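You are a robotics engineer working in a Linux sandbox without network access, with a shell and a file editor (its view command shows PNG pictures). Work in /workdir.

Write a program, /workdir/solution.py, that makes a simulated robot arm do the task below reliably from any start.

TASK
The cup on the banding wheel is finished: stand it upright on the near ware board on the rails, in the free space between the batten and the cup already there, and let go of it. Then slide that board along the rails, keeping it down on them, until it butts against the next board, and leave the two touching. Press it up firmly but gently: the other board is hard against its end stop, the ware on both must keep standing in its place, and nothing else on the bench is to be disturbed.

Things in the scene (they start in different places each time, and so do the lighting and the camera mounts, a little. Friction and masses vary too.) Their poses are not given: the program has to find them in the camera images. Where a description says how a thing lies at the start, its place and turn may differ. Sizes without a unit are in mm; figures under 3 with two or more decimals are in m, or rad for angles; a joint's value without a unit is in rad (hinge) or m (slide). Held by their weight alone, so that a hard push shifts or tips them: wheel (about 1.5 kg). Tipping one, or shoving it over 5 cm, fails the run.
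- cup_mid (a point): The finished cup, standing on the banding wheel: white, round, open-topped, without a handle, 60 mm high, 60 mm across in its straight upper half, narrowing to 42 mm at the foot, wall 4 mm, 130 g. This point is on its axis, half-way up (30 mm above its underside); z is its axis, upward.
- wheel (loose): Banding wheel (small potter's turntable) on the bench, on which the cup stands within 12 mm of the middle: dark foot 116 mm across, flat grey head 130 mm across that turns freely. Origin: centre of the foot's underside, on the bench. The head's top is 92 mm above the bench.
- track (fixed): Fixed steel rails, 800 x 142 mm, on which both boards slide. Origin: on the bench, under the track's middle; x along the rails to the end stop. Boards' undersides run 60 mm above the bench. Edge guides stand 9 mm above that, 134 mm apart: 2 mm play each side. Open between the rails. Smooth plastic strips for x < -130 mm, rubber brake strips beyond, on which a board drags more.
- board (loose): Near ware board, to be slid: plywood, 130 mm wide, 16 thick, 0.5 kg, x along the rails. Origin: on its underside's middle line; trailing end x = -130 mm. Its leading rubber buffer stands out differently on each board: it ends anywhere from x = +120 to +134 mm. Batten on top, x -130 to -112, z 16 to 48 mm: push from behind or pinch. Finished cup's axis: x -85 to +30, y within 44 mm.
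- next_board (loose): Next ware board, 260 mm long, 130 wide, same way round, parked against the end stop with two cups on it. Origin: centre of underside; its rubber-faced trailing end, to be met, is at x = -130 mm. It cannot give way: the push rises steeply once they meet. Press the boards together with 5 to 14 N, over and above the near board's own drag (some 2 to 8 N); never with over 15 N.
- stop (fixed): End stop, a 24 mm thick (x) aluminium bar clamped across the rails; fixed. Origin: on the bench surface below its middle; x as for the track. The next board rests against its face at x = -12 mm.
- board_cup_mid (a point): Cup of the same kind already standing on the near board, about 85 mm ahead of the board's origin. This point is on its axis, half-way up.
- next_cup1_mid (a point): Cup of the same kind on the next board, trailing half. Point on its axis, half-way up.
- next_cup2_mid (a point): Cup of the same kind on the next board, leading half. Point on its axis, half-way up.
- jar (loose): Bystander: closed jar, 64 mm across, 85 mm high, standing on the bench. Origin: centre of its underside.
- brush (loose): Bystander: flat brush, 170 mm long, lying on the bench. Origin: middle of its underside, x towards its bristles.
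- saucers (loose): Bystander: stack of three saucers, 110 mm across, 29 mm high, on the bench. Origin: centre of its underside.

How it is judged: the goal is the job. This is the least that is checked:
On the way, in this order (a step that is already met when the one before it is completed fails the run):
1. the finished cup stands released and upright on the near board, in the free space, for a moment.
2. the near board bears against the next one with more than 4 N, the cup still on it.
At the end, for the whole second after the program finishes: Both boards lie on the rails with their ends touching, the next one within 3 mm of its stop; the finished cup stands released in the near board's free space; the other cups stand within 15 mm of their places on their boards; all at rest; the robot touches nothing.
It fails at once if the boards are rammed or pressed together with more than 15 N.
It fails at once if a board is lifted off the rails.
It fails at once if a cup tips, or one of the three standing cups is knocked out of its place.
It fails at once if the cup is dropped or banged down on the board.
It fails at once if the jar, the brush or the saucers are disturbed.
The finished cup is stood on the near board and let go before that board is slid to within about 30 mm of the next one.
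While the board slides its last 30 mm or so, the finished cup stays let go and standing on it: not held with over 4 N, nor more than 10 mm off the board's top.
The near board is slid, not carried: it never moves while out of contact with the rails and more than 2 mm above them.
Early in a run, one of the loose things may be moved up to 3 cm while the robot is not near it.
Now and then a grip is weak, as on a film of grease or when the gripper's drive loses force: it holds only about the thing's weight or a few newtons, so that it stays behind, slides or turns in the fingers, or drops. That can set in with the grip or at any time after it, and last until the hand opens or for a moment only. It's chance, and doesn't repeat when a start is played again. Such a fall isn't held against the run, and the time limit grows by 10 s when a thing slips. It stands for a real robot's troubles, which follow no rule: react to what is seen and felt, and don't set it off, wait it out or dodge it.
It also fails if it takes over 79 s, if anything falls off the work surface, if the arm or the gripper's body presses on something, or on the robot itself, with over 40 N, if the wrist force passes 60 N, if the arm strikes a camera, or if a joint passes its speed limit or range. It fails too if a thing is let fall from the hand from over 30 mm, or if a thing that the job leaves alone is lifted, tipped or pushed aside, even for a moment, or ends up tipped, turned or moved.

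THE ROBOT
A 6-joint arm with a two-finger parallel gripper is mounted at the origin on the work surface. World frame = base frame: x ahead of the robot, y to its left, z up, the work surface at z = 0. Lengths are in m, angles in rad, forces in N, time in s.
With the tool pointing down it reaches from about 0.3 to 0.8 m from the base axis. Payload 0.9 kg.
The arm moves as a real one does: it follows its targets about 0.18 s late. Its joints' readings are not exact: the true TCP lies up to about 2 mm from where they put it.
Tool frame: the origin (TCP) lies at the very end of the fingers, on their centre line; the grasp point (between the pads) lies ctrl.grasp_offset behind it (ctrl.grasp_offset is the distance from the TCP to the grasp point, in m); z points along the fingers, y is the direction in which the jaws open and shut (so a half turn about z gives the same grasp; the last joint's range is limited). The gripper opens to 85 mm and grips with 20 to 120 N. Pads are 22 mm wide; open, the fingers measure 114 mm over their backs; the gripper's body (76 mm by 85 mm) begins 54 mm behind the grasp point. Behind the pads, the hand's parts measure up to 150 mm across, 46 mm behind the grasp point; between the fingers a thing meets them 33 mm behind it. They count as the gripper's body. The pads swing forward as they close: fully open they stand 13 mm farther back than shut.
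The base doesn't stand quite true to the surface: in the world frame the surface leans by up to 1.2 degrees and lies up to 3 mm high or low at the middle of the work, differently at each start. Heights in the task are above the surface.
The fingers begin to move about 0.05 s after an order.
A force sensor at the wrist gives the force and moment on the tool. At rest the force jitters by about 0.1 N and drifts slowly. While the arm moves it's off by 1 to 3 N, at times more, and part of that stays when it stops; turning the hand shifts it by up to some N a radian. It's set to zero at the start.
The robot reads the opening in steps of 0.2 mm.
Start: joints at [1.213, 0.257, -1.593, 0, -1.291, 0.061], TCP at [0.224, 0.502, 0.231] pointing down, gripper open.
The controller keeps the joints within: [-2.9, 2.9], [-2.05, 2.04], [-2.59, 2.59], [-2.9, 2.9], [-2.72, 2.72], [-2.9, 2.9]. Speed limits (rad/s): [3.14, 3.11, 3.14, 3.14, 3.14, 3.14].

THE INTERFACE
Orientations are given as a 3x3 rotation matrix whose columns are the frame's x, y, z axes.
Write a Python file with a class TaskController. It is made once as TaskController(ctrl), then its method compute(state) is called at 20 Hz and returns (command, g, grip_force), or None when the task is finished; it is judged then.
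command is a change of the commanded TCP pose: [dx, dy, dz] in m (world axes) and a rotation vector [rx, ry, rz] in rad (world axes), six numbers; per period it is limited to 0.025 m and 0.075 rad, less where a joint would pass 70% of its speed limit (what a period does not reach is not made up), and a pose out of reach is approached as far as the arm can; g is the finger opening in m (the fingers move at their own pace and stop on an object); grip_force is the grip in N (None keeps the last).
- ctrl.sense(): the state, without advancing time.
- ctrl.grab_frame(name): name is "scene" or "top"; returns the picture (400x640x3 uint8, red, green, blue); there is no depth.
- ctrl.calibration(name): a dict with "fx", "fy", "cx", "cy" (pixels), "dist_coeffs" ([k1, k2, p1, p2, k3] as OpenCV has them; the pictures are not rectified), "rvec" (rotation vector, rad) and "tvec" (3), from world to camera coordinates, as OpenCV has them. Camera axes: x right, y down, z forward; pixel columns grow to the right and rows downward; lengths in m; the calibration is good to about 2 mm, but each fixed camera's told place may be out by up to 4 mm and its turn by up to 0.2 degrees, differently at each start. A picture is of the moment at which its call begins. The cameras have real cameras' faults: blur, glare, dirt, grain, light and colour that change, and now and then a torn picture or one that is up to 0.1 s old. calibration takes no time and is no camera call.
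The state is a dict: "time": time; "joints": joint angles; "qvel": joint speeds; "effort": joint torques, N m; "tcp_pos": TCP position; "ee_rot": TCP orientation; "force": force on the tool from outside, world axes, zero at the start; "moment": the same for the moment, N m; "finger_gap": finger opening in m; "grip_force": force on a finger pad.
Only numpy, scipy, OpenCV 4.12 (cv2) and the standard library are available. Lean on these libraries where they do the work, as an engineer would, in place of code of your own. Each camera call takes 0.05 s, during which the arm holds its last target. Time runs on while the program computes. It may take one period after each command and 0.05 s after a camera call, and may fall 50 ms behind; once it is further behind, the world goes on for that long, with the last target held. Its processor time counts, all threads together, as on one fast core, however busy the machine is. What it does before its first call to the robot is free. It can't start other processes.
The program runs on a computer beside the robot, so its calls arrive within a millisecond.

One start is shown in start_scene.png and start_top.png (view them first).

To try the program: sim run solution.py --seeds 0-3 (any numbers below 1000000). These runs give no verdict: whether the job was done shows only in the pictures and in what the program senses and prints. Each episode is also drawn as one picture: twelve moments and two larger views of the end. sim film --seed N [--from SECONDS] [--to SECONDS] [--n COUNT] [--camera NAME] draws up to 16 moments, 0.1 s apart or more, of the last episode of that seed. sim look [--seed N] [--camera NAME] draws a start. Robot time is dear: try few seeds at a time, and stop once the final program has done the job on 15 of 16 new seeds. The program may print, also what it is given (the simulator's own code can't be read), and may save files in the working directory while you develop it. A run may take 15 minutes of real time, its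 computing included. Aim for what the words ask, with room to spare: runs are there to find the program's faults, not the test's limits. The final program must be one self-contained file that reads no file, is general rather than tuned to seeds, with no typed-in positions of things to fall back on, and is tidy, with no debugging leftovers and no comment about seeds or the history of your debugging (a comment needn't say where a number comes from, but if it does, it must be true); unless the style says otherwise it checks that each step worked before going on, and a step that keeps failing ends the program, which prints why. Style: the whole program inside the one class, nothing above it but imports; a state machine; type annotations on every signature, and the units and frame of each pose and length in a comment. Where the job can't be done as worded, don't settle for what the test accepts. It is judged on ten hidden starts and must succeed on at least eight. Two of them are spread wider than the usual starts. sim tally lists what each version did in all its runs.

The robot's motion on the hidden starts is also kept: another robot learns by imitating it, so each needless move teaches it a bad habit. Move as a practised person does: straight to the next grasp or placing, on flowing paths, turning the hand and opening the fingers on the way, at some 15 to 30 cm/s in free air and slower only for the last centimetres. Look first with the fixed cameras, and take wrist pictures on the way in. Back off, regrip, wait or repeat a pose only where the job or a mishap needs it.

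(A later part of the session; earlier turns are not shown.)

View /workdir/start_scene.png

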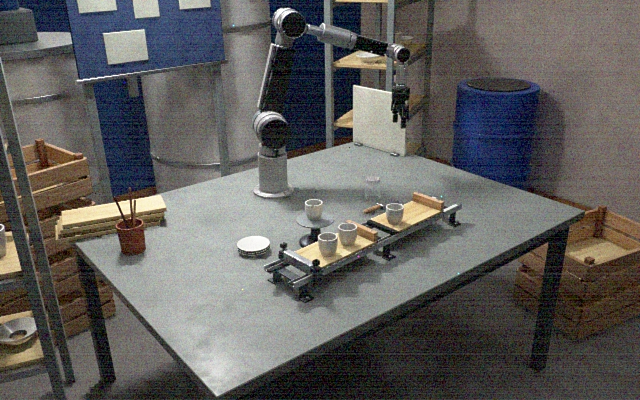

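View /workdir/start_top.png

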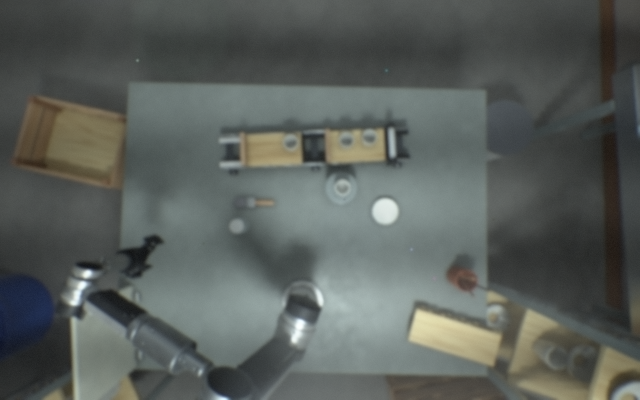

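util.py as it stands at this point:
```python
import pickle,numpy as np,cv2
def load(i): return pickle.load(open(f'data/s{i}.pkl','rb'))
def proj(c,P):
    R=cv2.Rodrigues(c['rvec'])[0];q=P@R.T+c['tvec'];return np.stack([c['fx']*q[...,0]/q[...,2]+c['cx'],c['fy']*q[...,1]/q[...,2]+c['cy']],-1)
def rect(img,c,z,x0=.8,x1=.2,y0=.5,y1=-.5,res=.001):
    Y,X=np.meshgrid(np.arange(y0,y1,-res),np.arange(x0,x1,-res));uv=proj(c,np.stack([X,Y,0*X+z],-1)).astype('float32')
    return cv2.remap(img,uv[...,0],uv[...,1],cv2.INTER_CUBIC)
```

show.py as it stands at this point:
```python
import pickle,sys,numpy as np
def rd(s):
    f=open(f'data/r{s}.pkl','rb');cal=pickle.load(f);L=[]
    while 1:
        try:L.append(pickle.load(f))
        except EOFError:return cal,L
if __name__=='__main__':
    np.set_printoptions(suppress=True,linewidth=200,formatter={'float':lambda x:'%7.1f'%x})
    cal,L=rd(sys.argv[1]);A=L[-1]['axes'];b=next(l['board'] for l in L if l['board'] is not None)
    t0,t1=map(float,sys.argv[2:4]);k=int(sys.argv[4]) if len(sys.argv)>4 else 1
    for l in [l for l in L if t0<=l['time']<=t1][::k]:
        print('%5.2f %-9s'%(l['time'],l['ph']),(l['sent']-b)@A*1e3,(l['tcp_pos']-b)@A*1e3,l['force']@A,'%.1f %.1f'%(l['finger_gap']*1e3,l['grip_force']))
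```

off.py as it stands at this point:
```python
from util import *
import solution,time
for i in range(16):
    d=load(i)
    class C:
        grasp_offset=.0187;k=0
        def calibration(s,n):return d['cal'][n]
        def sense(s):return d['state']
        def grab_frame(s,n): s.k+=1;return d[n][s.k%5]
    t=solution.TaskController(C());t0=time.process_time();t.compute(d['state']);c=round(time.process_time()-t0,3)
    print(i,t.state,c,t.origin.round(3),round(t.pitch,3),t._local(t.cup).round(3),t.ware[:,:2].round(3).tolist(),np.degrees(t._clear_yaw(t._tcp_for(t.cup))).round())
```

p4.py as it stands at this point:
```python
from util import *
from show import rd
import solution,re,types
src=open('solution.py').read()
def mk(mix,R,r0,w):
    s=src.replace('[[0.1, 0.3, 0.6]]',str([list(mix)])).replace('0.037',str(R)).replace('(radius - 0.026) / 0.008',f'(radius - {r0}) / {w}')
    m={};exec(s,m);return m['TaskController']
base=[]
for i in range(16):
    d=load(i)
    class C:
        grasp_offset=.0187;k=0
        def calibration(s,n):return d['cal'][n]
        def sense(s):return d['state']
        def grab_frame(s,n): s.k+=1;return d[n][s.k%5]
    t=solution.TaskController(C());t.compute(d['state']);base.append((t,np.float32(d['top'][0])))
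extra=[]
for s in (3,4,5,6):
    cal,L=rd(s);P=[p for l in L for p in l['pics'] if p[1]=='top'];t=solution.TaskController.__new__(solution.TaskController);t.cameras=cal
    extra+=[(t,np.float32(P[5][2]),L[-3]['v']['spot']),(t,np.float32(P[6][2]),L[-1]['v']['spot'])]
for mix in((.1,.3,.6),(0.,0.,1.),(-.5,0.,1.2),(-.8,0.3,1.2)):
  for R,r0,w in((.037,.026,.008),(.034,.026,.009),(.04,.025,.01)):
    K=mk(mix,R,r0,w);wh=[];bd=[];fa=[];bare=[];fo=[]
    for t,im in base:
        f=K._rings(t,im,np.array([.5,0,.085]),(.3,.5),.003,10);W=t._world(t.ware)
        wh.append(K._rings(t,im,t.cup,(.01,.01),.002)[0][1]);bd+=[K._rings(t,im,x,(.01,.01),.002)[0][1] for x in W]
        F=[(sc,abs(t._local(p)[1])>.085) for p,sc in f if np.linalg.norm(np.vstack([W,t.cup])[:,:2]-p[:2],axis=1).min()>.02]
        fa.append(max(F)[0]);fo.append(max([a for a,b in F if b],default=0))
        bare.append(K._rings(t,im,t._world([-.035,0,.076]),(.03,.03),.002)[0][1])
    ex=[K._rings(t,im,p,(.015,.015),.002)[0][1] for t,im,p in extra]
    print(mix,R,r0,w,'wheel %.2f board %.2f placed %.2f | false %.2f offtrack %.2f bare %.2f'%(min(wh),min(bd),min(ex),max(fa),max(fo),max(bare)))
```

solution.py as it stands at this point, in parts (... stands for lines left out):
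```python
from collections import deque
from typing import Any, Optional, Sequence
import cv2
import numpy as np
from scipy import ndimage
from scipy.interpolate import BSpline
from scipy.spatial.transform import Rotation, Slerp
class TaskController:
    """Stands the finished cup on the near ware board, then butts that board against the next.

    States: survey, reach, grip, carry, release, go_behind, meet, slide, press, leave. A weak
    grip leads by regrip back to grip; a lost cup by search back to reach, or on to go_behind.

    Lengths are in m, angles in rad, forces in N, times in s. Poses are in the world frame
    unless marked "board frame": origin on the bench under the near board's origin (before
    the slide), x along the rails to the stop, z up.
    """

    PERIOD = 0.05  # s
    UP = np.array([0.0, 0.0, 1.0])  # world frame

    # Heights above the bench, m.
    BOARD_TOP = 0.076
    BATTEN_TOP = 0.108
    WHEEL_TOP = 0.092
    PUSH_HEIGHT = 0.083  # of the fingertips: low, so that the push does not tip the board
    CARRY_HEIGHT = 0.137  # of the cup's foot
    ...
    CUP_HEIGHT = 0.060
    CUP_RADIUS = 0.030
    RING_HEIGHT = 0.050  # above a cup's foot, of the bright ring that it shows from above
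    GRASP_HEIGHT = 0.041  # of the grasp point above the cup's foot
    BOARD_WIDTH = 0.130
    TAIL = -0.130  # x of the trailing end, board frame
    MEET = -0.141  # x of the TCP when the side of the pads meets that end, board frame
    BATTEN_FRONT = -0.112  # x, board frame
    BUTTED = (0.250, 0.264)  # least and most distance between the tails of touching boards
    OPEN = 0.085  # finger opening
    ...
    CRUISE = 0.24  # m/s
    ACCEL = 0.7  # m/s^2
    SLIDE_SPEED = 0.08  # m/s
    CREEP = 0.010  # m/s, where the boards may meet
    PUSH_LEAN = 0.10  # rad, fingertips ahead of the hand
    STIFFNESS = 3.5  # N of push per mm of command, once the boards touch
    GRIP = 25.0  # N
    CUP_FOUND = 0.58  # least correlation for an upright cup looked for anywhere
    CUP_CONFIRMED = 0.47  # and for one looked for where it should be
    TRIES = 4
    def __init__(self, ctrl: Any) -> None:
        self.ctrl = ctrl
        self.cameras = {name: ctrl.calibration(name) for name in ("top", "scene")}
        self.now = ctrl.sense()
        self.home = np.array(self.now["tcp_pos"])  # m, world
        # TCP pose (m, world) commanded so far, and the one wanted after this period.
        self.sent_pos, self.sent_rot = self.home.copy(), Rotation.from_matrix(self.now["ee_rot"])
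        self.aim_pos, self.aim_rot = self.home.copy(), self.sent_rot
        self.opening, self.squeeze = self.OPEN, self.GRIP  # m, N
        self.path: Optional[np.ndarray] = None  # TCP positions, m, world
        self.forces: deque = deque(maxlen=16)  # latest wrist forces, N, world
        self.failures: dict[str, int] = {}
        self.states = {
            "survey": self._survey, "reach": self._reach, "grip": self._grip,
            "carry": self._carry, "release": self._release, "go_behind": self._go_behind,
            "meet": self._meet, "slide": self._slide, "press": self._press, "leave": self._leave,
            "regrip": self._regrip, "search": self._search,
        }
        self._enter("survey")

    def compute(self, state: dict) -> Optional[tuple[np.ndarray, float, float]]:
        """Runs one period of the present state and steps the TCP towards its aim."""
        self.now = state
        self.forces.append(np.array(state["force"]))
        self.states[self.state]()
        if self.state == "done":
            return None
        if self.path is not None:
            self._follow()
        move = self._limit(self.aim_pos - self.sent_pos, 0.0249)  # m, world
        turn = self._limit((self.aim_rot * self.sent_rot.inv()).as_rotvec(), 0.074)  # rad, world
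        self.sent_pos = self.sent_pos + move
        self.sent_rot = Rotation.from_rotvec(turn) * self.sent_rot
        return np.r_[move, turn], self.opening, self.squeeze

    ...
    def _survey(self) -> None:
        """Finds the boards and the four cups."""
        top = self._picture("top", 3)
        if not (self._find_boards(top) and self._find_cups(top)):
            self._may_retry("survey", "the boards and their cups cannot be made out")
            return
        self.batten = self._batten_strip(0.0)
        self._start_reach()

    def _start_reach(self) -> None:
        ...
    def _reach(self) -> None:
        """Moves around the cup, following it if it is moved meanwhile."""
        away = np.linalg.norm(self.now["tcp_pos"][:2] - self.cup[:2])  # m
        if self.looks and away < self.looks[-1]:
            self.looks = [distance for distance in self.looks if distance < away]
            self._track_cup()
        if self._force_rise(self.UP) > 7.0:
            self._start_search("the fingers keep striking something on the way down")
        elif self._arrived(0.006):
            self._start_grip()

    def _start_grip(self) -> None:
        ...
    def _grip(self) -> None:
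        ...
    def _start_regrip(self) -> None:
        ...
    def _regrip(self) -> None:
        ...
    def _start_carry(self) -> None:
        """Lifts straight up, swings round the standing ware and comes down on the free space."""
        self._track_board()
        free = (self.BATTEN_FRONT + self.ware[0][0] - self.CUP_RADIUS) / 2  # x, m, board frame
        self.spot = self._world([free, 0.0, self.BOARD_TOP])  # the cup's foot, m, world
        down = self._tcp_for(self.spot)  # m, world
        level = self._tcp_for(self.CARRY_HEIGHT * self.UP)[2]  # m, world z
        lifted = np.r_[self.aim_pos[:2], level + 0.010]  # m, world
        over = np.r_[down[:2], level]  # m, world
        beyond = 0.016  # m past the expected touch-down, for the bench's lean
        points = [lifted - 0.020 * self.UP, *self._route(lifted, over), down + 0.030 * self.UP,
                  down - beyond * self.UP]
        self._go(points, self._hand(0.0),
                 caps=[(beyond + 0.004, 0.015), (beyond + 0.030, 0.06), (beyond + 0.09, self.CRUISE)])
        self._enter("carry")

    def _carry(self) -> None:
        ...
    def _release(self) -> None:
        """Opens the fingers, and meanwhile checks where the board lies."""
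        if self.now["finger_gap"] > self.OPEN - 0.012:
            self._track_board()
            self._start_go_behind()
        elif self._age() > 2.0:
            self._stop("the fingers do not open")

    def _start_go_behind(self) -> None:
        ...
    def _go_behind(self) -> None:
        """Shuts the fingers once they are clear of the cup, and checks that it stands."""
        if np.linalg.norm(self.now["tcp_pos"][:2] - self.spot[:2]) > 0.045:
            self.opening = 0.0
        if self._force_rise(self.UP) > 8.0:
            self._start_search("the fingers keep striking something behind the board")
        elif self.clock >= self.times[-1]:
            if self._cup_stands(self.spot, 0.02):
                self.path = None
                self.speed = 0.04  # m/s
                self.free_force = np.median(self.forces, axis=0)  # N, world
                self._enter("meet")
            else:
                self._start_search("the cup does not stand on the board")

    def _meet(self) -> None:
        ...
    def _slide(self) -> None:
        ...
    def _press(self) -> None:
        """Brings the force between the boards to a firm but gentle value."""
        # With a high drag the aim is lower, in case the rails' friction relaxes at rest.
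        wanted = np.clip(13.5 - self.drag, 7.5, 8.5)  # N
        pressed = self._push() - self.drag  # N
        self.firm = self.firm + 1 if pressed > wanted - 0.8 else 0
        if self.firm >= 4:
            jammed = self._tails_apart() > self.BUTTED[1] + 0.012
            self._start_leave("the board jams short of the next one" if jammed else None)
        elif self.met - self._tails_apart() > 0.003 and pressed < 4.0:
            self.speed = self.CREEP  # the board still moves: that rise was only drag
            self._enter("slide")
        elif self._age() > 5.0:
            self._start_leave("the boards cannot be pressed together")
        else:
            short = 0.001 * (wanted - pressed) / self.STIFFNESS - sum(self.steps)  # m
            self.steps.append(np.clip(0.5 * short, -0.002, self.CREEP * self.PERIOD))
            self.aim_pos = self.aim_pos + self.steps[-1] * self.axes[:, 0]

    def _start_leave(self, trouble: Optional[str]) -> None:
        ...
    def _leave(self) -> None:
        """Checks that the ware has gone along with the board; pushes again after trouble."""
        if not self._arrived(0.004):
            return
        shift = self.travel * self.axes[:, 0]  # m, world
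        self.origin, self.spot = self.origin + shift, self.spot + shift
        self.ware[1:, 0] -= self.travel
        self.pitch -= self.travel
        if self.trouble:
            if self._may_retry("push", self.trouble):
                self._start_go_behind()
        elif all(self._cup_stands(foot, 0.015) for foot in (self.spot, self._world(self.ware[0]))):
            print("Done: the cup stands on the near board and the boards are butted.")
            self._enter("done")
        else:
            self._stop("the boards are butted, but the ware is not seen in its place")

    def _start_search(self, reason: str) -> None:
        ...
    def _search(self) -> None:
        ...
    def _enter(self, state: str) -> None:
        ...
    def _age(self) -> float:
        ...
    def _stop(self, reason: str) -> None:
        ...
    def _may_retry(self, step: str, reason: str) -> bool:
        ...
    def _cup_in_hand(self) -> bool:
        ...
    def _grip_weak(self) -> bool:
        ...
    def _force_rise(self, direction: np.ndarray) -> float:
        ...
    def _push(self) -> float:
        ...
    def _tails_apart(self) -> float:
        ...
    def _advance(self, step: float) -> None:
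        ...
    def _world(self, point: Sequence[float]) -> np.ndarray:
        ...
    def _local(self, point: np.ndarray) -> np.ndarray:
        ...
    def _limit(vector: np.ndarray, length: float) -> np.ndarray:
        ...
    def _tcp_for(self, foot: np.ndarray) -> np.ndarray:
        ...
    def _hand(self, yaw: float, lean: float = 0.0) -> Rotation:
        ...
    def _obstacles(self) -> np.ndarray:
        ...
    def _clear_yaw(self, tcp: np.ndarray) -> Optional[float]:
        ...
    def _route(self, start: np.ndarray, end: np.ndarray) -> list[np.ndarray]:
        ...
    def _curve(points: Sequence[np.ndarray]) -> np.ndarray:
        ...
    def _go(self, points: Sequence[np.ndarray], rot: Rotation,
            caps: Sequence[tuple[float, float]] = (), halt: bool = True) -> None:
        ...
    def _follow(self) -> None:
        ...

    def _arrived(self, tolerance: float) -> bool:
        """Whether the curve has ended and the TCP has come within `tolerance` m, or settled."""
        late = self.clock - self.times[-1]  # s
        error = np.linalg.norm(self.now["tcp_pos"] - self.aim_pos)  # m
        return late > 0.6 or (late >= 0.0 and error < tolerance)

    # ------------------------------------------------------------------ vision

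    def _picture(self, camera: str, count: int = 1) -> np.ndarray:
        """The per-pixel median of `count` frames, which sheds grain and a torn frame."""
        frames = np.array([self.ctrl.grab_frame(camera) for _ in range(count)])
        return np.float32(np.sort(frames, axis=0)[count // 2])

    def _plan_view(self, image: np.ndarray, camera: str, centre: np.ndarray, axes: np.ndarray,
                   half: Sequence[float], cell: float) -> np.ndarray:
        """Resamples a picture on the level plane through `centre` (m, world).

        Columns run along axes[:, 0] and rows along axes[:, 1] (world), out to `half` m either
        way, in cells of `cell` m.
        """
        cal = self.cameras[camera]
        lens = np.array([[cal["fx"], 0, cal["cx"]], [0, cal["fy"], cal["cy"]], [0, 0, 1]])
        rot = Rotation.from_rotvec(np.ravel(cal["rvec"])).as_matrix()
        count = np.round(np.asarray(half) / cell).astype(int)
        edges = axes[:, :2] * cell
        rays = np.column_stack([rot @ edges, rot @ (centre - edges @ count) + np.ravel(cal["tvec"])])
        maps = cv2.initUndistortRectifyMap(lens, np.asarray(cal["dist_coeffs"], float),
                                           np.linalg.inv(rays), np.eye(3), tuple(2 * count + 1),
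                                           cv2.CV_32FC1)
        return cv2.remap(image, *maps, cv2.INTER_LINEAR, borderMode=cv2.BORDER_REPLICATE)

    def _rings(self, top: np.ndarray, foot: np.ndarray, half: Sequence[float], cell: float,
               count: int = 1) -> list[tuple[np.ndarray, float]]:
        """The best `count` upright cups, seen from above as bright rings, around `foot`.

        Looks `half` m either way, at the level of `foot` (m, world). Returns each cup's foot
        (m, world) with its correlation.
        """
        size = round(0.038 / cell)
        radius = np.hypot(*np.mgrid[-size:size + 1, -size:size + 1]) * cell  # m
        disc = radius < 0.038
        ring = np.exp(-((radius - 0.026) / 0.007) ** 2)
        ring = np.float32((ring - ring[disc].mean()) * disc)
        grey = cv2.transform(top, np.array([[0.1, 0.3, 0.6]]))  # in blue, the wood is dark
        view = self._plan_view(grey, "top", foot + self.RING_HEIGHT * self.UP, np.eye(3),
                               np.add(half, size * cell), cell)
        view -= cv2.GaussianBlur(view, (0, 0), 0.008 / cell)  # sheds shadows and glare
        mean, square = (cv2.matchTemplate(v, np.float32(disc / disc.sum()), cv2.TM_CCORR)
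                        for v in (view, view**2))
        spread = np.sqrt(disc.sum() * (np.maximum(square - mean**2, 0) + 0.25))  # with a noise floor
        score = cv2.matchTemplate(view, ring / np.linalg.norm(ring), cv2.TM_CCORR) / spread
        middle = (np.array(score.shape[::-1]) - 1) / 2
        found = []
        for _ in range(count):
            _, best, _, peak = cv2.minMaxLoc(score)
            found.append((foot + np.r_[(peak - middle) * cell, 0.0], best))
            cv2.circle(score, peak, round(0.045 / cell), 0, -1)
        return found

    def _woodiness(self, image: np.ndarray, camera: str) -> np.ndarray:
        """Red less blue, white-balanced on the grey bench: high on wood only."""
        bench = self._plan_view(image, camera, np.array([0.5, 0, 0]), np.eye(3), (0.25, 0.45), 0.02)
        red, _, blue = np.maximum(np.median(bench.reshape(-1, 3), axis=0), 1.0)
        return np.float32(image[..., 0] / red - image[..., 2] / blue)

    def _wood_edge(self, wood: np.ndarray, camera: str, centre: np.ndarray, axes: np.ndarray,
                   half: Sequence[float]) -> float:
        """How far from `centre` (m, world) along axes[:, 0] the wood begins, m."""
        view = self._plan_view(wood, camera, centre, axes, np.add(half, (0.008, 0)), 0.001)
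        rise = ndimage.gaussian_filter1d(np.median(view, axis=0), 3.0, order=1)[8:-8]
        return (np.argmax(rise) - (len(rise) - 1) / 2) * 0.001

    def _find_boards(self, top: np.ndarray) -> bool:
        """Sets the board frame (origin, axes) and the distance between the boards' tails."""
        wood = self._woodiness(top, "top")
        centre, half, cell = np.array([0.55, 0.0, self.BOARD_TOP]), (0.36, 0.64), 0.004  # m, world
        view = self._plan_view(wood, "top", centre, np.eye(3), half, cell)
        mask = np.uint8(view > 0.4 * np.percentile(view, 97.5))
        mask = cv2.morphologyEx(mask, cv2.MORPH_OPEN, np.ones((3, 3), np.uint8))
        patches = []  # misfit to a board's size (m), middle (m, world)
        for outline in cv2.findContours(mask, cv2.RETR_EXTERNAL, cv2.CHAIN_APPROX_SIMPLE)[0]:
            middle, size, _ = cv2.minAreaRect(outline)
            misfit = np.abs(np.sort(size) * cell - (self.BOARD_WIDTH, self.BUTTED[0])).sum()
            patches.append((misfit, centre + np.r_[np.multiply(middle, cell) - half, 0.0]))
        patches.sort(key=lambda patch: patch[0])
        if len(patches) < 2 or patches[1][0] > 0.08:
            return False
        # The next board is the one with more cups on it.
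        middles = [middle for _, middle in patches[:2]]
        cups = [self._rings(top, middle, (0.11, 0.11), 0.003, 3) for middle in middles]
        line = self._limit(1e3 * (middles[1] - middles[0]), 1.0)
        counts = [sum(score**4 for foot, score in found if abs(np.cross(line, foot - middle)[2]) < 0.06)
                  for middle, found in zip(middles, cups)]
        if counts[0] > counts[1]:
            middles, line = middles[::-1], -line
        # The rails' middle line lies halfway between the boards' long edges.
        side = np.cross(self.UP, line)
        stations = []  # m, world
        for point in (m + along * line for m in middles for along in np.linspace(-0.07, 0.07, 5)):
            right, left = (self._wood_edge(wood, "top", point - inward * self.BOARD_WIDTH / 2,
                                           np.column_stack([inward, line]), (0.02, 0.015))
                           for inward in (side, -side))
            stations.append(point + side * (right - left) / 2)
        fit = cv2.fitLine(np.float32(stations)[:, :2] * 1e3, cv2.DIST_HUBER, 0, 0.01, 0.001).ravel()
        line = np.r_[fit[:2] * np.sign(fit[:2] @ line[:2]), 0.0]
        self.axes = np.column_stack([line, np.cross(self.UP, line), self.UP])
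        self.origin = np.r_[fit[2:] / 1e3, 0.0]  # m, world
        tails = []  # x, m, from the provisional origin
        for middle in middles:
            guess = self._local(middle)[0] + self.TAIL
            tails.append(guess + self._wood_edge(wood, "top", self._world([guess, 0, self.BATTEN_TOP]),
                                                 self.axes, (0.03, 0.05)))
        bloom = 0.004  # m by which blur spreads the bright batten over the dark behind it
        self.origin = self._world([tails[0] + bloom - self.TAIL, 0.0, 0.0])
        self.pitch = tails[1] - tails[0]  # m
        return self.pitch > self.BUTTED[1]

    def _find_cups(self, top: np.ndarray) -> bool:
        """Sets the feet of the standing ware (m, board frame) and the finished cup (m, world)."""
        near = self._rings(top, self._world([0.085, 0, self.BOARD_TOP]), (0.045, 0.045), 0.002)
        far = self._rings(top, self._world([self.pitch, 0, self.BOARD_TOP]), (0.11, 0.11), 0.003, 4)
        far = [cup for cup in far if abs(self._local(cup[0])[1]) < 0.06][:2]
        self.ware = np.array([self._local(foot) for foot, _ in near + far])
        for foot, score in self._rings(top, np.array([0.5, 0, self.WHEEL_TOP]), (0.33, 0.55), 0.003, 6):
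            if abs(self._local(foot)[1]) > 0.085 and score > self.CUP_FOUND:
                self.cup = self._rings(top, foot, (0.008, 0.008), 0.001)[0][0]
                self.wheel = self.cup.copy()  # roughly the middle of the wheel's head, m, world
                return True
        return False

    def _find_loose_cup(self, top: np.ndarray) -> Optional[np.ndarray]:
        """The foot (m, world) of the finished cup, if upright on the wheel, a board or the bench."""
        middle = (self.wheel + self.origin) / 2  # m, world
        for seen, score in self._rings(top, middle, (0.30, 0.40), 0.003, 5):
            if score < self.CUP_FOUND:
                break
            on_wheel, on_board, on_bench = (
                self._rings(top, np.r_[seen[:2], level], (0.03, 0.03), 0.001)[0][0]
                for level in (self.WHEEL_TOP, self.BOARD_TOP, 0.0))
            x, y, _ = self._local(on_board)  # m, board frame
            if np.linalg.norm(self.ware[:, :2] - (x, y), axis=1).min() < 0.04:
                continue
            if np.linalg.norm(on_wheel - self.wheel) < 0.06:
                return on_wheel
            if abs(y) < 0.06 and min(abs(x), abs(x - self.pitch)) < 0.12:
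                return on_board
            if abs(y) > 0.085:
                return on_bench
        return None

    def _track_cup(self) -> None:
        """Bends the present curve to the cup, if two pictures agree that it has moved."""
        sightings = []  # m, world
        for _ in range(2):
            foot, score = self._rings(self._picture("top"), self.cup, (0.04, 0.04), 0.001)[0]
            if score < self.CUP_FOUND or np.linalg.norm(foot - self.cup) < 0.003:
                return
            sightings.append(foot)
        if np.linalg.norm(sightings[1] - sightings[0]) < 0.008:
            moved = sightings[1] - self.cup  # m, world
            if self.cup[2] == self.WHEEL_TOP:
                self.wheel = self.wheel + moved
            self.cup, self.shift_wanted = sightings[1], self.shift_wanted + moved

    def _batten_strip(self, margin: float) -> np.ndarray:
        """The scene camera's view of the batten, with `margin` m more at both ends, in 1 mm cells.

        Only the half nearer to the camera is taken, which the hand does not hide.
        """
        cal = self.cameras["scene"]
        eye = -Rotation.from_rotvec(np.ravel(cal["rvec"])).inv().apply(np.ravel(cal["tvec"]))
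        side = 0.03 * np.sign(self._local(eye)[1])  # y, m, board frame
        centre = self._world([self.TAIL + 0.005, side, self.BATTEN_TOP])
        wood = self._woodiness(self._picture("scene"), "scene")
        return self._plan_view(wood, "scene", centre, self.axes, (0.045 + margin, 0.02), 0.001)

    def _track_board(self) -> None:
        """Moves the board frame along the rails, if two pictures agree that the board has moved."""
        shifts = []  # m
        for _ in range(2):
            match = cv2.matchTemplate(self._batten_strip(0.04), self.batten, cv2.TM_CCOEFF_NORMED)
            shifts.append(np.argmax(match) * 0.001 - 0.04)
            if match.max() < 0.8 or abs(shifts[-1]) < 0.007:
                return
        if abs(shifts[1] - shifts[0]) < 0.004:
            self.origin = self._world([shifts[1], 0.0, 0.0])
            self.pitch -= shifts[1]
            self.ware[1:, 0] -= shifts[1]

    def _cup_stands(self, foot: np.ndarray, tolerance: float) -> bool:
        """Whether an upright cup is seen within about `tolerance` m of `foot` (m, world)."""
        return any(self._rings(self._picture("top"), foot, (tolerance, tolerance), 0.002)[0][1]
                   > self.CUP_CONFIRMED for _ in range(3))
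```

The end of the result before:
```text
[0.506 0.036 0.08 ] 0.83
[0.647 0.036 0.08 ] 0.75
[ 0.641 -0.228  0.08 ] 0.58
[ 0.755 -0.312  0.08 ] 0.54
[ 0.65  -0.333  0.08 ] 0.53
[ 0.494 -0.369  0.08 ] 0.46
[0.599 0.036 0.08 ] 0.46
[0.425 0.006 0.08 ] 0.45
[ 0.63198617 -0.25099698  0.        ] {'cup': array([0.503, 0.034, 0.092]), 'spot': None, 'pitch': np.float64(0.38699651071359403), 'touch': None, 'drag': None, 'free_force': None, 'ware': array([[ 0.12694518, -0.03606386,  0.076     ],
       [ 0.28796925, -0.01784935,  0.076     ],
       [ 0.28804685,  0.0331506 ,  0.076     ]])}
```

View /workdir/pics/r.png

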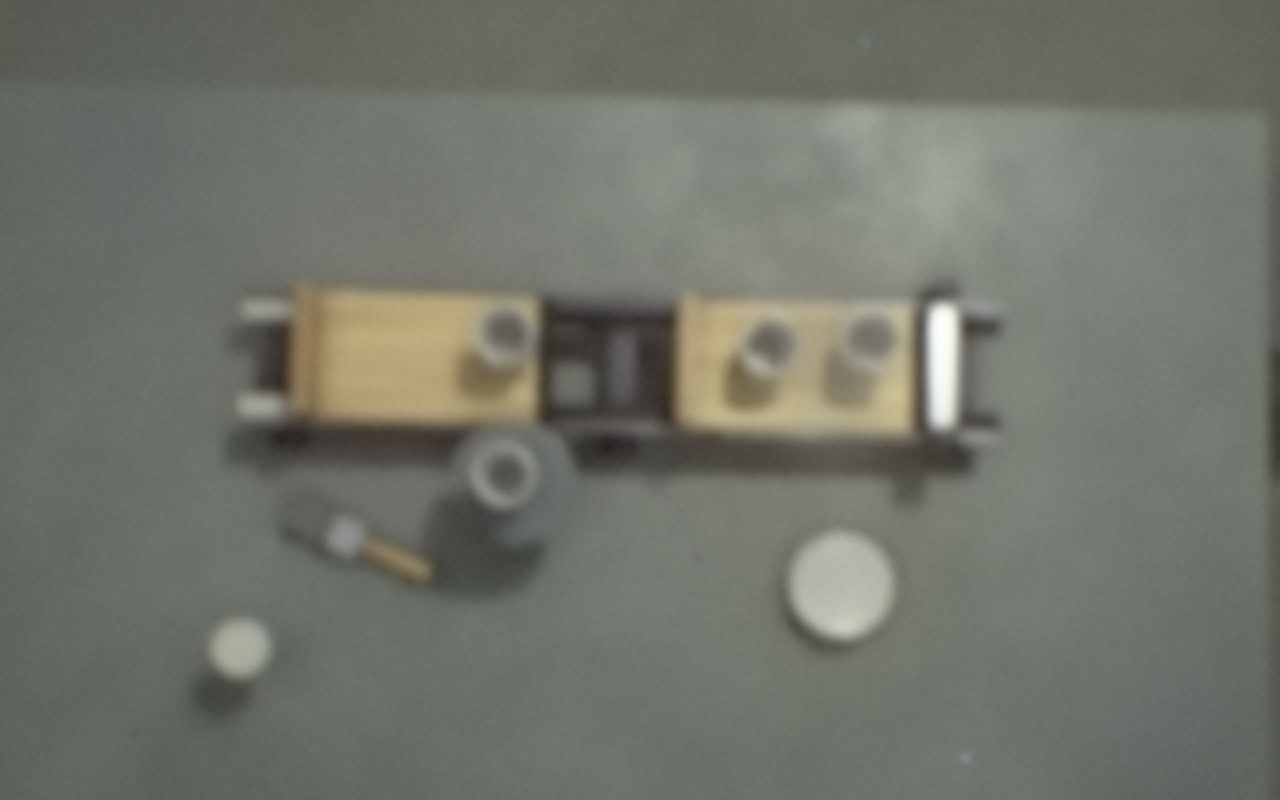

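```bash
cd /workdir; python - <<'E'
s=open('solution.py').read()
def R(a,b):
    global s
    assert s.count(a)==1,a
    s=s.replace(a,b)
a=s.index('    # ------------------------------------------------------------------ vision')
s=s[:a]+'''    # ------------------------------------------------------------------ vision

    def _look(self, count: int = 1) -> None:
        """Takes a top picture: the median of `count` frames, which sheds grain and a torn one.

        Keeps it as two maps: `grey`, and `wood`, which is high on wood only, lit or shaded.
        """
        frames = np.array([self.ctrl.grab_frame("top") for _ in range(count)])
        image = np.float32(np.sort(frames, axis=0)[count // 2] if count > 1 else frames[0])
        self.grey = cv2.transform(image, np.array([[0.1, 0.3, 0.6]]))  # in blue, wood is dark
        bench = self._plan_view(image, np.array([0.5, 0.0, 0.0]), np.eye(3), (0.25, 0.45), 0.02)
        balance = np.maximum(np.median(bench.reshape(-1, 3), axis=0), 1.0)
        self.wood = np.float32(image[..., 0] / balance[0] - image[..., 2] / balance[2])

    def _plan_view(self, image: np.ndarray, centre: np.ndarray, axes: np.ndarray,
                   half: Sequence[float], cell: float) -> np.ndarray:
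        """Resamples a top picture on the level plane through `centre` (m, world).

        Columns run along axes[:, 0] and rows along axes[:, 1] (world), out to `half` m either
        way, in cells of `cell` m.
        """
        cal = self.camera
        lens = np.array([[cal["fx"], 0, cal["cx"]], [0, cal["fy"], cal["cy"]], [0, 0, 1]])
        rot = Rotation.from_rotvec(np.ravel(cal["rvec"])).as_matrix()
        count = np.round(np.asarray(half) / cell).astype(int)
        edges = axes[:, :2] * cell  # m, world
        corner = centre - edges @ count  # m, world
        rays = np.column_stack([rot @ edges, rot @ corner + np.ravel(cal["tvec"])])
        maps = cv2.initUndistortRectifyMap(lens, np.asarray(cal["dist_coeffs"], float),
                                           np.linalg.inv(rays), np.eye(3), tuple(2 * count + 1),
                                           cv2.CV_32FC1)
        return cv2.remap(image, *maps, cv2.INTER_LINEAR, borderMode=cv2.BORDER_REPLICATE)

    @staticmethod
    def _correlate(view: np.ndarray, pattern: np.ndarray, disc: np.ndarray,
                   noise: float) -> np.ndarray:
        """Normalised correlation within `disc`; contrast below `noise` counts for little."""
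        pattern = np.float32((pattern - pattern[disc].mean()) * disc)
        mean, square = (cv2.matchTemplate(v, np.float32(disc / disc.sum()), cv2.TM_CCORR)
                        for v in (view, view**2))
        spread = np.sqrt(disc.sum() * (np.maximum(square - mean**2, 0.0) + noise**2))
        return cv2.matchTemplate(view, pattern / np.linalg.norm(pattern), cv2.TM_CCORR) / spread

    def _cups(self, foot: np.ndarray, half: Sequence[float], cell: float,
              count: int = 1) -> list[tuple[np.ndarray, float]]:
        """The `count` likeliest upright cups, each as its foot (m, world) and a score up to 1.

        Looks `half` m along and across the rails from `foot` (m, world), at that level. A cup
        shows as a bright ring, and on a board also as a round hole in the wood's colour.
        """
        size = round(0.038 / cell)
        radius = np.hypot(*np.mgrid[-size:size + 1, -size:size + 1]) * cell  # m
        disc = radius < 0.038
        window = (foot + self.RING_HEIGHT * self.UP, self.axes, np.add(half, size * cell), cell)
        grey = self._plan_view(self.grey, *window)
        grey -= cv2.GaussianBlur(grey, (0, 0), 0.008 / cell)  # sheds shadows and glare
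        score = self._correlate(grey, np.exp(-((radius - 0.026) / 0.007) ** 2), disc, 0.5)
        if foot[2] == self.BOARD_TOP:
            hole = np.tanh((radius - self.CUP_RADIUS) / 0.008)
            score += self._correlate(self._plan_view(self.wood, *window), hole, disc, 0.03)
            score /= 2
        middle = (np.array(score.shape[::-1]) - 1) / 2
        found = []
        for _ in range(count):
            _, best, _, peak = cv2.minMaxLoc(score)
            found.append((foot + self.axes[:, :2] @ (peak - middle) * cell, best))
            cv2.circle(score, peak, round(0.045 / cell), 0, -1)
        return found

    def _wood_edge(self, centre: np.ndarray, axes: np.ndarray, half: Sequence[float]) -> float:
        """How far from `centre` (m, world) along axes[:, 0] the wood begins, m."""
        view = self._plan_view(self.wood, centre, axes, np.add(half, (0.008, 0)), 0.001)
        rise = ndimage.gaussian_filter1d(np.median(view, axis=0), 3.0, order=1)[8:-8]
        return (np.argmax(rise) - (len(rise) - 1) / 2) * 0.001

    def _find_rails(self) -> Optional[list[np.ndarray]]:
        """Lays the board frame on the rails' middle line; returns the boards' middles (m, world)."""
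        centre, half, cell = np.array([0.55, 0.0, self.BOARD_TOP]), (0.36, 0.64), 0.004  # m, world
        view = self._plan_view(self.wood, centre, np.eye(3), half, cell)  # all within reach
        view = cv2.GaussianBlur(view, (0, 0), 1.0)
        patches = []  # misfit to a board's size (m), middle (m, world)
        for level in np.percentile(view, 97.5) * np.array([0.25, 0.4, 0.55]):
            mask = cv2.morphologyEx(np.uint8(view > level), cv2.MORPH_OPEN, np.ones((3, 3), np.uint8))
            for outline in cv2.findContours(mask, cv2.RETR_EXTERNAL, cv2.CHAIN_APPROX_SIMPLE)[0]:
                middle, size, _ = cv2.minAreaRect(outline)
                misfit = np.abs(np.sort(size) * cell - (self.BOARD_WIDTH, self.BUTTED[0])).sum()
                patches.append((misfit, centre + np.r_[np.multiply(middle, cell) - half, 0.0]))
        boards = [middle for misfit, middle in sorted(patches, key=lambda p: p[0]) if misfit < 0.08]
        others = [middle for middle in boards if 0.22 < np.linalg.norm(middle - boards[0]) < 0.55]
        if not others:
            return None
        middles = [boards[0], others[0]]
        line = (middles[1] - middles[0]) / np.linalg.norm(middles[1] - middles[0])
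        side = np.cross(self.UP, line)
        stations = []  # halfway between the boards' long edges, m, world
        for point in (m + along * line for m in middles for along in np.linspace(-0.07, 0.07, 5)):
            right, left = (self._wood_edge(point - inward * self.BOARD_WIDTH / 2,
                                           np.column_stack([inward, line]), (0.02, 0.015))
                           for inward in (side, -side))
            stations.append(point + side * (right - left) / 2)
        fit = cv2.fitLine(np.float32(stations)[:, :2] * 1e3, cv2.DIST_HUBER, 0, 0.01, 0.001).ravel()
        line = np.r_[fit[:2] * np.sign(fit[:2] @ line[:2]), 0.0]
        self.axes = np.column_stack([line, np.cross(self.UP, line), self.UP])  # world
        self.origin = np.r_[fit[2:] / 1e3, 0.0]  # m, world
        return middles

    def _find_boards(self) -> bool:
        """Sets the board frame, and `pitch`, the distance between the boards' tails (m)."""
        middles = self._find_rails()
        if middles is None:
            return False
        # Of the two boards' outer halves, only the near board's is without a cup.
        outer = [self._cups(middle + out * self.axes[:, 0], (0.045, 0.04), 0.003)[0][1]
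                 for middle, out in zip(middles, (-0.055, 0.055))]
        if abs(outer[0] - outer[1]) < 0.12:
            return False
        if outer[0] > outer[1]:
            middles, self.axes = middles[::-1], self.axes * (-1, -1, 1)
        tails = []  # x, m, from the provisional origin
        for middle in middles:
            guess = self._local(middle)[0] + self.TAIL
            batten = self._world([guess, 0.0, self.BATTEN_TOP])
            tails.append(guess + self._wood_edge(batten, self.axes, (0.03, 0.05)))
        bloom = 0.004  # m by which blur spreads the bright batten over the dark behind it
        self.origin = self._world([tails[0] + bloom - self.TAIL, 0.0, 0.0])
        self.pitch = tails[1] - tails[0]
        return self.pitch > self.BUTTED[1]

    def _find_cups(self) -> bool:
        """Sets the feet of the standing ware (m, board frame) and the finished cup (m, world)."""
        ware = self._cups(self._world([0.080, 0, self.BOARD_TOP]), (0.04, 0.045), 0.001)
        ware += self._cups(self._world([self.pitch, 0, self.BOARD_TOP]), (0.11, 0.045), 0.002, 2)
        self.ware = np.array([self._local(foot) for foot, _ in ware])
        around = self._world([self.pitch / 2, 0, self.WHEEL_TOP])
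        for foot, score in self._cups(around, (0.5, 0.42), 0.003, 6):
            if abs(self._local(foot)[1]) > 0.085 and score > self.CUP_FOUND:
                self.cup = self._cups(foot, (0.008, 0.008), 0.001)[0][0]
                self.wheel = self.cup.copy()  # roughly the middle of the wheel's head, m, world
                return ware[0][1] > self.CUP_CONFIRMED
        return False

    def _find_loose_cup(self) -> Optional[np.ndarray]:
        """The foot (m, world) of the finished cup, if upright on a board, the wheel or the bench."""
        for x in (0.0, self.pitch):  # m, board frame
            for foot, score in self._cups(self._world([x, 0, self.BOARD_TOP]), (0.11, 0.05), 0.002, 3):
                known = np.linalg.norm(self.ware - self._local(foot), axis=1).min() < 0.04
                if score > self.CUP_FOUND and not known:
                    return foot
        foot, score = self._cups(self.wheel, (0.05, 0.05), 0.001)[0]
        if score > self.CUP_FOUND:
            return foot
        around = (self.wheel + self.origin) / 2 * (1, 1, 0)  # m, world
        for foot, score in self._cups(around, (0.4, 0.3), 0.003, 5):
            if score > self.CUP_FOUND + 0.05 and abs(self._local(foot)[1]) > 0.085:
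                return self._cups(foot, (0.008, 0.008), 0.001)[0][0]
        return None

    def _moved(self, foot: np.ndarray, half: Sequence[float], least: float) -> np.ndarray:
        """How far (m, world) the cup last seen at `foot` (m, world) has moved in this picture.

        A move counts if it is over `least` m and a second picture bears it out.
        """
        seen, score = self._cups(foot, half, 0.001)[0]
        if score > self.CUP_FOUND and np.linalg.norm(seen - foot) > least:
            self._look()
            again, score = self._cups(foot, half, 0.001)[0]
            if score > self.CUP_FOUND and np.linalg.norm(again - seen) < 0.008:
                return again - foot
        return np.zeros(3)

    def _track_cup(self) -> None:
        """Bends the present curve to the finished cup, if that has been moved."""
        moved = self._moved(self.cup, (0.04, 0.04), 0.003)  # m, world
        if self.cup[2] == self.WHEEL_TOP:
            self.wheel = self.wheel + moved
        self.cup, self.shift_wanted = self.cup + moved, self.shift_wanted + moved

    def _track_board(self) -> None:
        """Follows the near board along the rails, by the cup that stands on it."""
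        moved = self._moved(self._world(self.ware[0]), (0.036, 0.005), 0.008)  # m, world
        self._shift_board(moved @ self.axes[:, 0])

    def _shift_board(self, distance: float) -> None:
        """Moves the board frame `distance` m along the rails, with the near board."""
        self.origin = self._world([distance, 0.0, 0.0])
        self.pitch -= distance
        self.ware[1:, 0] -= distance

    def _cups_stand(self, feet: Sequence[np.ndarray], tolerance: float) -> bool:
        """Whether upright cups are seen within about `tolerance` m of all `feet` (m, world)."""
        for _ in range(3):
            self._look()
            if all(self._cups(foot, (tolerance, tolerance), 0.002)[0][1] > self.CUP_CONFIRMED
                   for foot in feet):
                return True
        return False
'''
R('self.cameras = {name: ctrl.calibration(name) for name in ("top", "scene")}','self.camera = ctrl.calibration("top")')
R('''        top = self._picture("top", 3)
        if not (self._find_boards(top) and self._find_cups(top)):
            self._may_retry("survey", "the boards and their cups cannot be made out")
            return
        self.batten = self._batten_strip(0.0)
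        self._start_reach()
''','''        self._look(3)
        if self._find_boards() and self._find_cups():
            self._start_reach()
        else:
            self._may_retry("survey", "the boards and their cups cannot be made out")
''')
R('''            self._track_cup()
''','''            self._look()
            self._track_cup()
            self._track_board()
''')
R('''on the free space."""
        self._track_board()
''','''on the free space."""
''')
R('''            self._track_board()
            self._start_go_behind()''','''            self._look()
            self._track_board()
            self._start_go_behind()''')
R('self._cup_stands(self.spot, 0.02)','self._cups_stand([self.spot], 0.02)')
R('''        shift = self.travel * self.axes[:, 0]  # m, world
        self.origin, self.spot = self.origin + shift, self.spot + shift
        self.ware[1:, 0] -= self.travel
        self.pitch -= self.travel
''','''        self._shift_board(self.travel)
        self.spot = self.spot + self.travel * self.axes[:, 0]
''')
R('all(self._cup_stands(foot, 0.015) for foot in (self.spot, self._world(self.ware[0])))','self._cups_stand([self.spot, self._world(self.ware[0])], 0.015)')
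R('''        self._track_board()
        foot = self._find_loose_cup(self._picture("top", 3))''','''        self._look(3)
        self._track_board()
        foot = self._find_loose_cup()''')
R('self.BUTTED[1] + 0.012','self.BUTTED[1] + 0.015')
R("which is high on wood only, lit or shaded.","which is high on wood only.")
R("(before\n    the slide)","(before\n    the slide)")
open('solution.py','w').write(s)
s=open('logtail.py').read()
a=s.index('    def _rings');b=s.index('    def compute')
s=s[:a]+'''    def _cups(s,foot,half,cell,count=1):
        r=_Base._cups(s,foot,half,cell,count)
        if s.state!='survey': d=(r[0][0]-foot)@s.axes*1e3; print('[%.0f %.0f|%.2f]'%(d[0],d[1],r[0][1]),end=' ')
        return r
'''+s[b:]
s=s.replace('s.cameras','{"top":s.camera}')
open('logtail.py','w').write(s)
E
cat > off.py <<'E'
from util import *
from show import rd
import solution,time,glob,sys
np.set_printoptions(suppress=True,linewidth=200)
for f in sorted(glob.glob('data/r*.pkl'),key=lambda f:int(f[6:-4])):
    i=int(f[6:-4])
    if i<3: continue
    cal,L=rd(i);T=[(l['ph'],p[2]) for l in L for p in l['pics'] if p[1]=='top']
    class C:
        grasp_offset=.0187;k=-1
        def calibration(s,n):return cal[n]
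        def sense(s):return L[0]
        def grab_frame(s,n): s.k+=1;return T[min(s.k,len(T)-1)][1]
    class K(solution.TaskController):
        sc=[]
        def _cups(s,*a):
            r=super()._cups(*a);s.sc.append([round(x[1],2) for x in r]);return r
    c=C();t=K(c);t0=time.process_time();t.compute(L[0]);cpu=round(time.process_time()-t0,2)
    print(i,t.state,cpu,round(np.degrees(np.arctan2(t.axes[1,0],t.axes[0,0]))),round(t.pitch-L[0]['v']['pitch'],3),(t.ware[:,:2]*1e3).round().astype(int).tolist(),t.sc[:5],end=' | ')
    t.sc=[];out=[]
    for k in range(3,len(T)):
        c.k=k-1;t._look()
        if T[k][0] in('reach','go_behind','slide','release'):
            p,s=t._cups(t._world(t.ware[0]),(.036,.005),.001)[0];out.append('%.0f/%.2f'%((t._local(p)-t.ware[0])[0]*1e3,s))
    x=t._cups(L[-1]['v']['spot'],(.015,.015),.002)[0][1]
    print(*out,'placed %.2f'%x)
E
python off.py
```

```text
3 reach 0.12 -85 -0.001 [[67, 16], [413, 2], [325, 6]] [[0.82], [0.15], [0.75], [0.82, 0.81], [0.85, 0.82, 0.76, 0.69, 0.47, 0.47]] | -0/0.76 -0/0.75 1/0.76 placed 0.77
4 reach 0.1 -91 0.001 [[78, 10], [334, -4], [440, -20]] [[0.09], [0.74], [0.73], [0.83, 0.74], [0.82, 0.79, 0.76, 0.66, 0.55, 0.48]] | 0/0.74 0/0.74 1/0.73 placed 0.82
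5 reach 0.09 -89 0.0 [[77, 0], [323, -4], [415, 16]] [[0.8], [0.24], [0.83], [0.83, 0.81], [0.87, 0.81, 0.81, 0.81, 0.53, 0.51]] | -0/0.84 -1/0.83 1/0.78 placed 0.86
6 reach 0.09 -87 -0.0 [[65, 7], [450, 8], [348, -16]] [[0.79], [0.2], [0.85], [0.79, 0.79], [0.83, 0.83, 0.74, 0.71, 0.49, 0.49]] | 1/0.84 -0/0.83 1/0.79 placed 0.84
7 reach 0.09 -89 0.0 [[87, 22], [361, 8], [453, -26]] [[0.73], [0.16], [0.62], [0.81, 0.72], [0.83, 0.79, 0.76, 0.71, 0.5, 0.46]] | 0/0.63 0/0.62 0/0.63 0/0.62 0/0.63 placed 0.77
8 reach 0.08 -84 -0.0 [[83, -19], [427, -12], [337, 14]] [[0.83], [0.11], [0.82], [0.84, 0.8], [0.86, 0.8, 0.79, 0.78, 0.49, 0.45]] | -0/0.82 -1/0.81 -0/0.82 placed 0.83
9 reach 0.09 -84 0.001 [[81, -13], [384, -6], [476, 6]] [[0.35], [0.68], [0.76], [0.82, 0.69], [0.86, 0.74, 0.72, 0.71, 0.56, 0.5]] | -0/0.76 -0/0.75 3/0.76 placed 0.82
10 reach 0.09 -90 0.001 [[79, -19], [336, 0], [432, -18]] [[0.76], [0.2], [0.82], [0.84, 0.77], [0.86, 0.8, 0.76, 0.74, 0.53, 0.53]] | -0/0.81 -0/0.80 -0/0.75 placed 0.83
11 reach 0.08 -90 -0.0 [[86, 6], [314, 20], [420, 20]] [[0.68], [0.1], [0.7], [0.71, 0.69], [0.83, 0.74, 0.74, 0.72, 0.48, 0.47]] | -0/0.73 -0/0.73 -0/0.70 placed 0.82
12 reach 0.09 -89 -0.0 [[85, 24], [343, 10], [469, 22]] [[0.62], [0.09], [0.69], [0.83, 0.63], [0.81, 0.8, 0.78, 0.75, 0.5, 0.46]] | -0/0.68 -0/0.68 -0/0.68 placed 0.83
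13 reach 0.09 -89 0.0 [[60, 0], [339, -4], [467, 10]] [[0.69], [0.16], [0.81], [0.81, 0.7], [0.81, 0.78, 0.77, 0.77, 0.54, 0.45]] | -0/0.79 -0/0.77 -0/0.82 placed 0.82
14 reach 0.09 -83 -0.0 [[65, 4], [310, 4], [428, -14]] [[0.69], [0.16], [0.83], [0.8, 0.7], [0.89, 0.79, 0.75, 0.74, 0.44, 0.43]] | -0/0.83 -0/0.83 -0/0.83 placed 0.49
15 reach 0.1 -91 -0.0 [[80, 21], [321, -8], [433, 14]] [[0.71], [0.17], [0.69], [0.77, 0.71], [0.82, 0.75, 0.74, 0.73, 0.47, 0.45]] | -0/0.69 -0/0.69 -0/0.69 placed 0.78
16 reach 0.1 -88 0.001 [[87, 19], [359, 14], [457, -6]] [[0.77], [0.1], [0.68], [0.84, 0.78], [0.87, 0.84, 0.77, 0.77, 0.59, 0.49]] | 0/0.69 0/0.67 0/0.68 placed 0.80
17 reach 0.1 -88 -0.0 [[79, 20], [431, 14], [341, -20]] [[0.8], [0.2], [0.72], [0.8, 0.79], [0.81, 0.79, 0.79, 0.73, 0.5, 0.48]] | 0/0.72 0/0.73 1/0.75 placed 0.83
18 reach 0.09 -91 0.001 [[64, -7], [329, 4], [417, -28]] [[0.67], [0.1], [0.81], [0.74, 0.67], [0.81, 0.75, 0.69, 0.67, 0.62, 0.53]] | -0/0.87 -0/0.87 -1/0.81 placed 0.82
19 reach 0.1 -91 -0.0 [[86, -3], [344, -24], [446, -2]] [[0.68], [0.03], [0.78], [0.84, 0.69], [0.88, 0.79, 0.75, 0.72, 0.57, 0.43]] | -0/0.78 -0/0.78 -0/0.78 placed 0.80
20 reach 0.09 -86 -0.0 [[76, 4], [447, -24], [355, 22]] [[0.77], [0.22], [0.77], [0.78, 0.73], [0.85, 0.76, 0.74, 0.7, 0.52, 0.49]] | 0/0.78 0/0.79 -1/0.78 placed 0.78
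21 reach 0.09 -90 -0.0 [[58, 7], [280, -4], [376, 4]] [[0.75], [0.14], [0.75], [0.76, 0.76], [0.85, 0.69, 0.68, 0.64, 0.53, 0.47]] | -0/0.76 -0/0.76 -0/0.75 placed 0.73
22 reach 0.09 -85 -0.0 [[81, 9], [341, -14], [437, 6]] [[0.64], [0.13], [0.66], [0.71, 0.65], [0.76, 0.6, 0.57, 0.56, 0.53, 0.5]] | -0/0.67 1/0.66 1/0.65 placed 0.75
23 reach 0.09 -90 0.008 [[88, 15], [353, 10], [455, 18]] [[0.56], [0.2], [0.74], [0.7, 0.56], [0.87, 0.75, 0.59, 0.56, 0.54, 0.46]] | -0/0.74 -0/0.74 placed 0.25
24 reach 0.08 -86 -0.001 [[91, -20], [319, -26], [409, 0]] [[0.75], [0.16], [0.69], [0.79, 0.74], [0.85, 0.74, 0.7, 0.69, 0.5, 0.48]] | -0/0.70 -0/0.69 -0/0.71 placed 0.79
```

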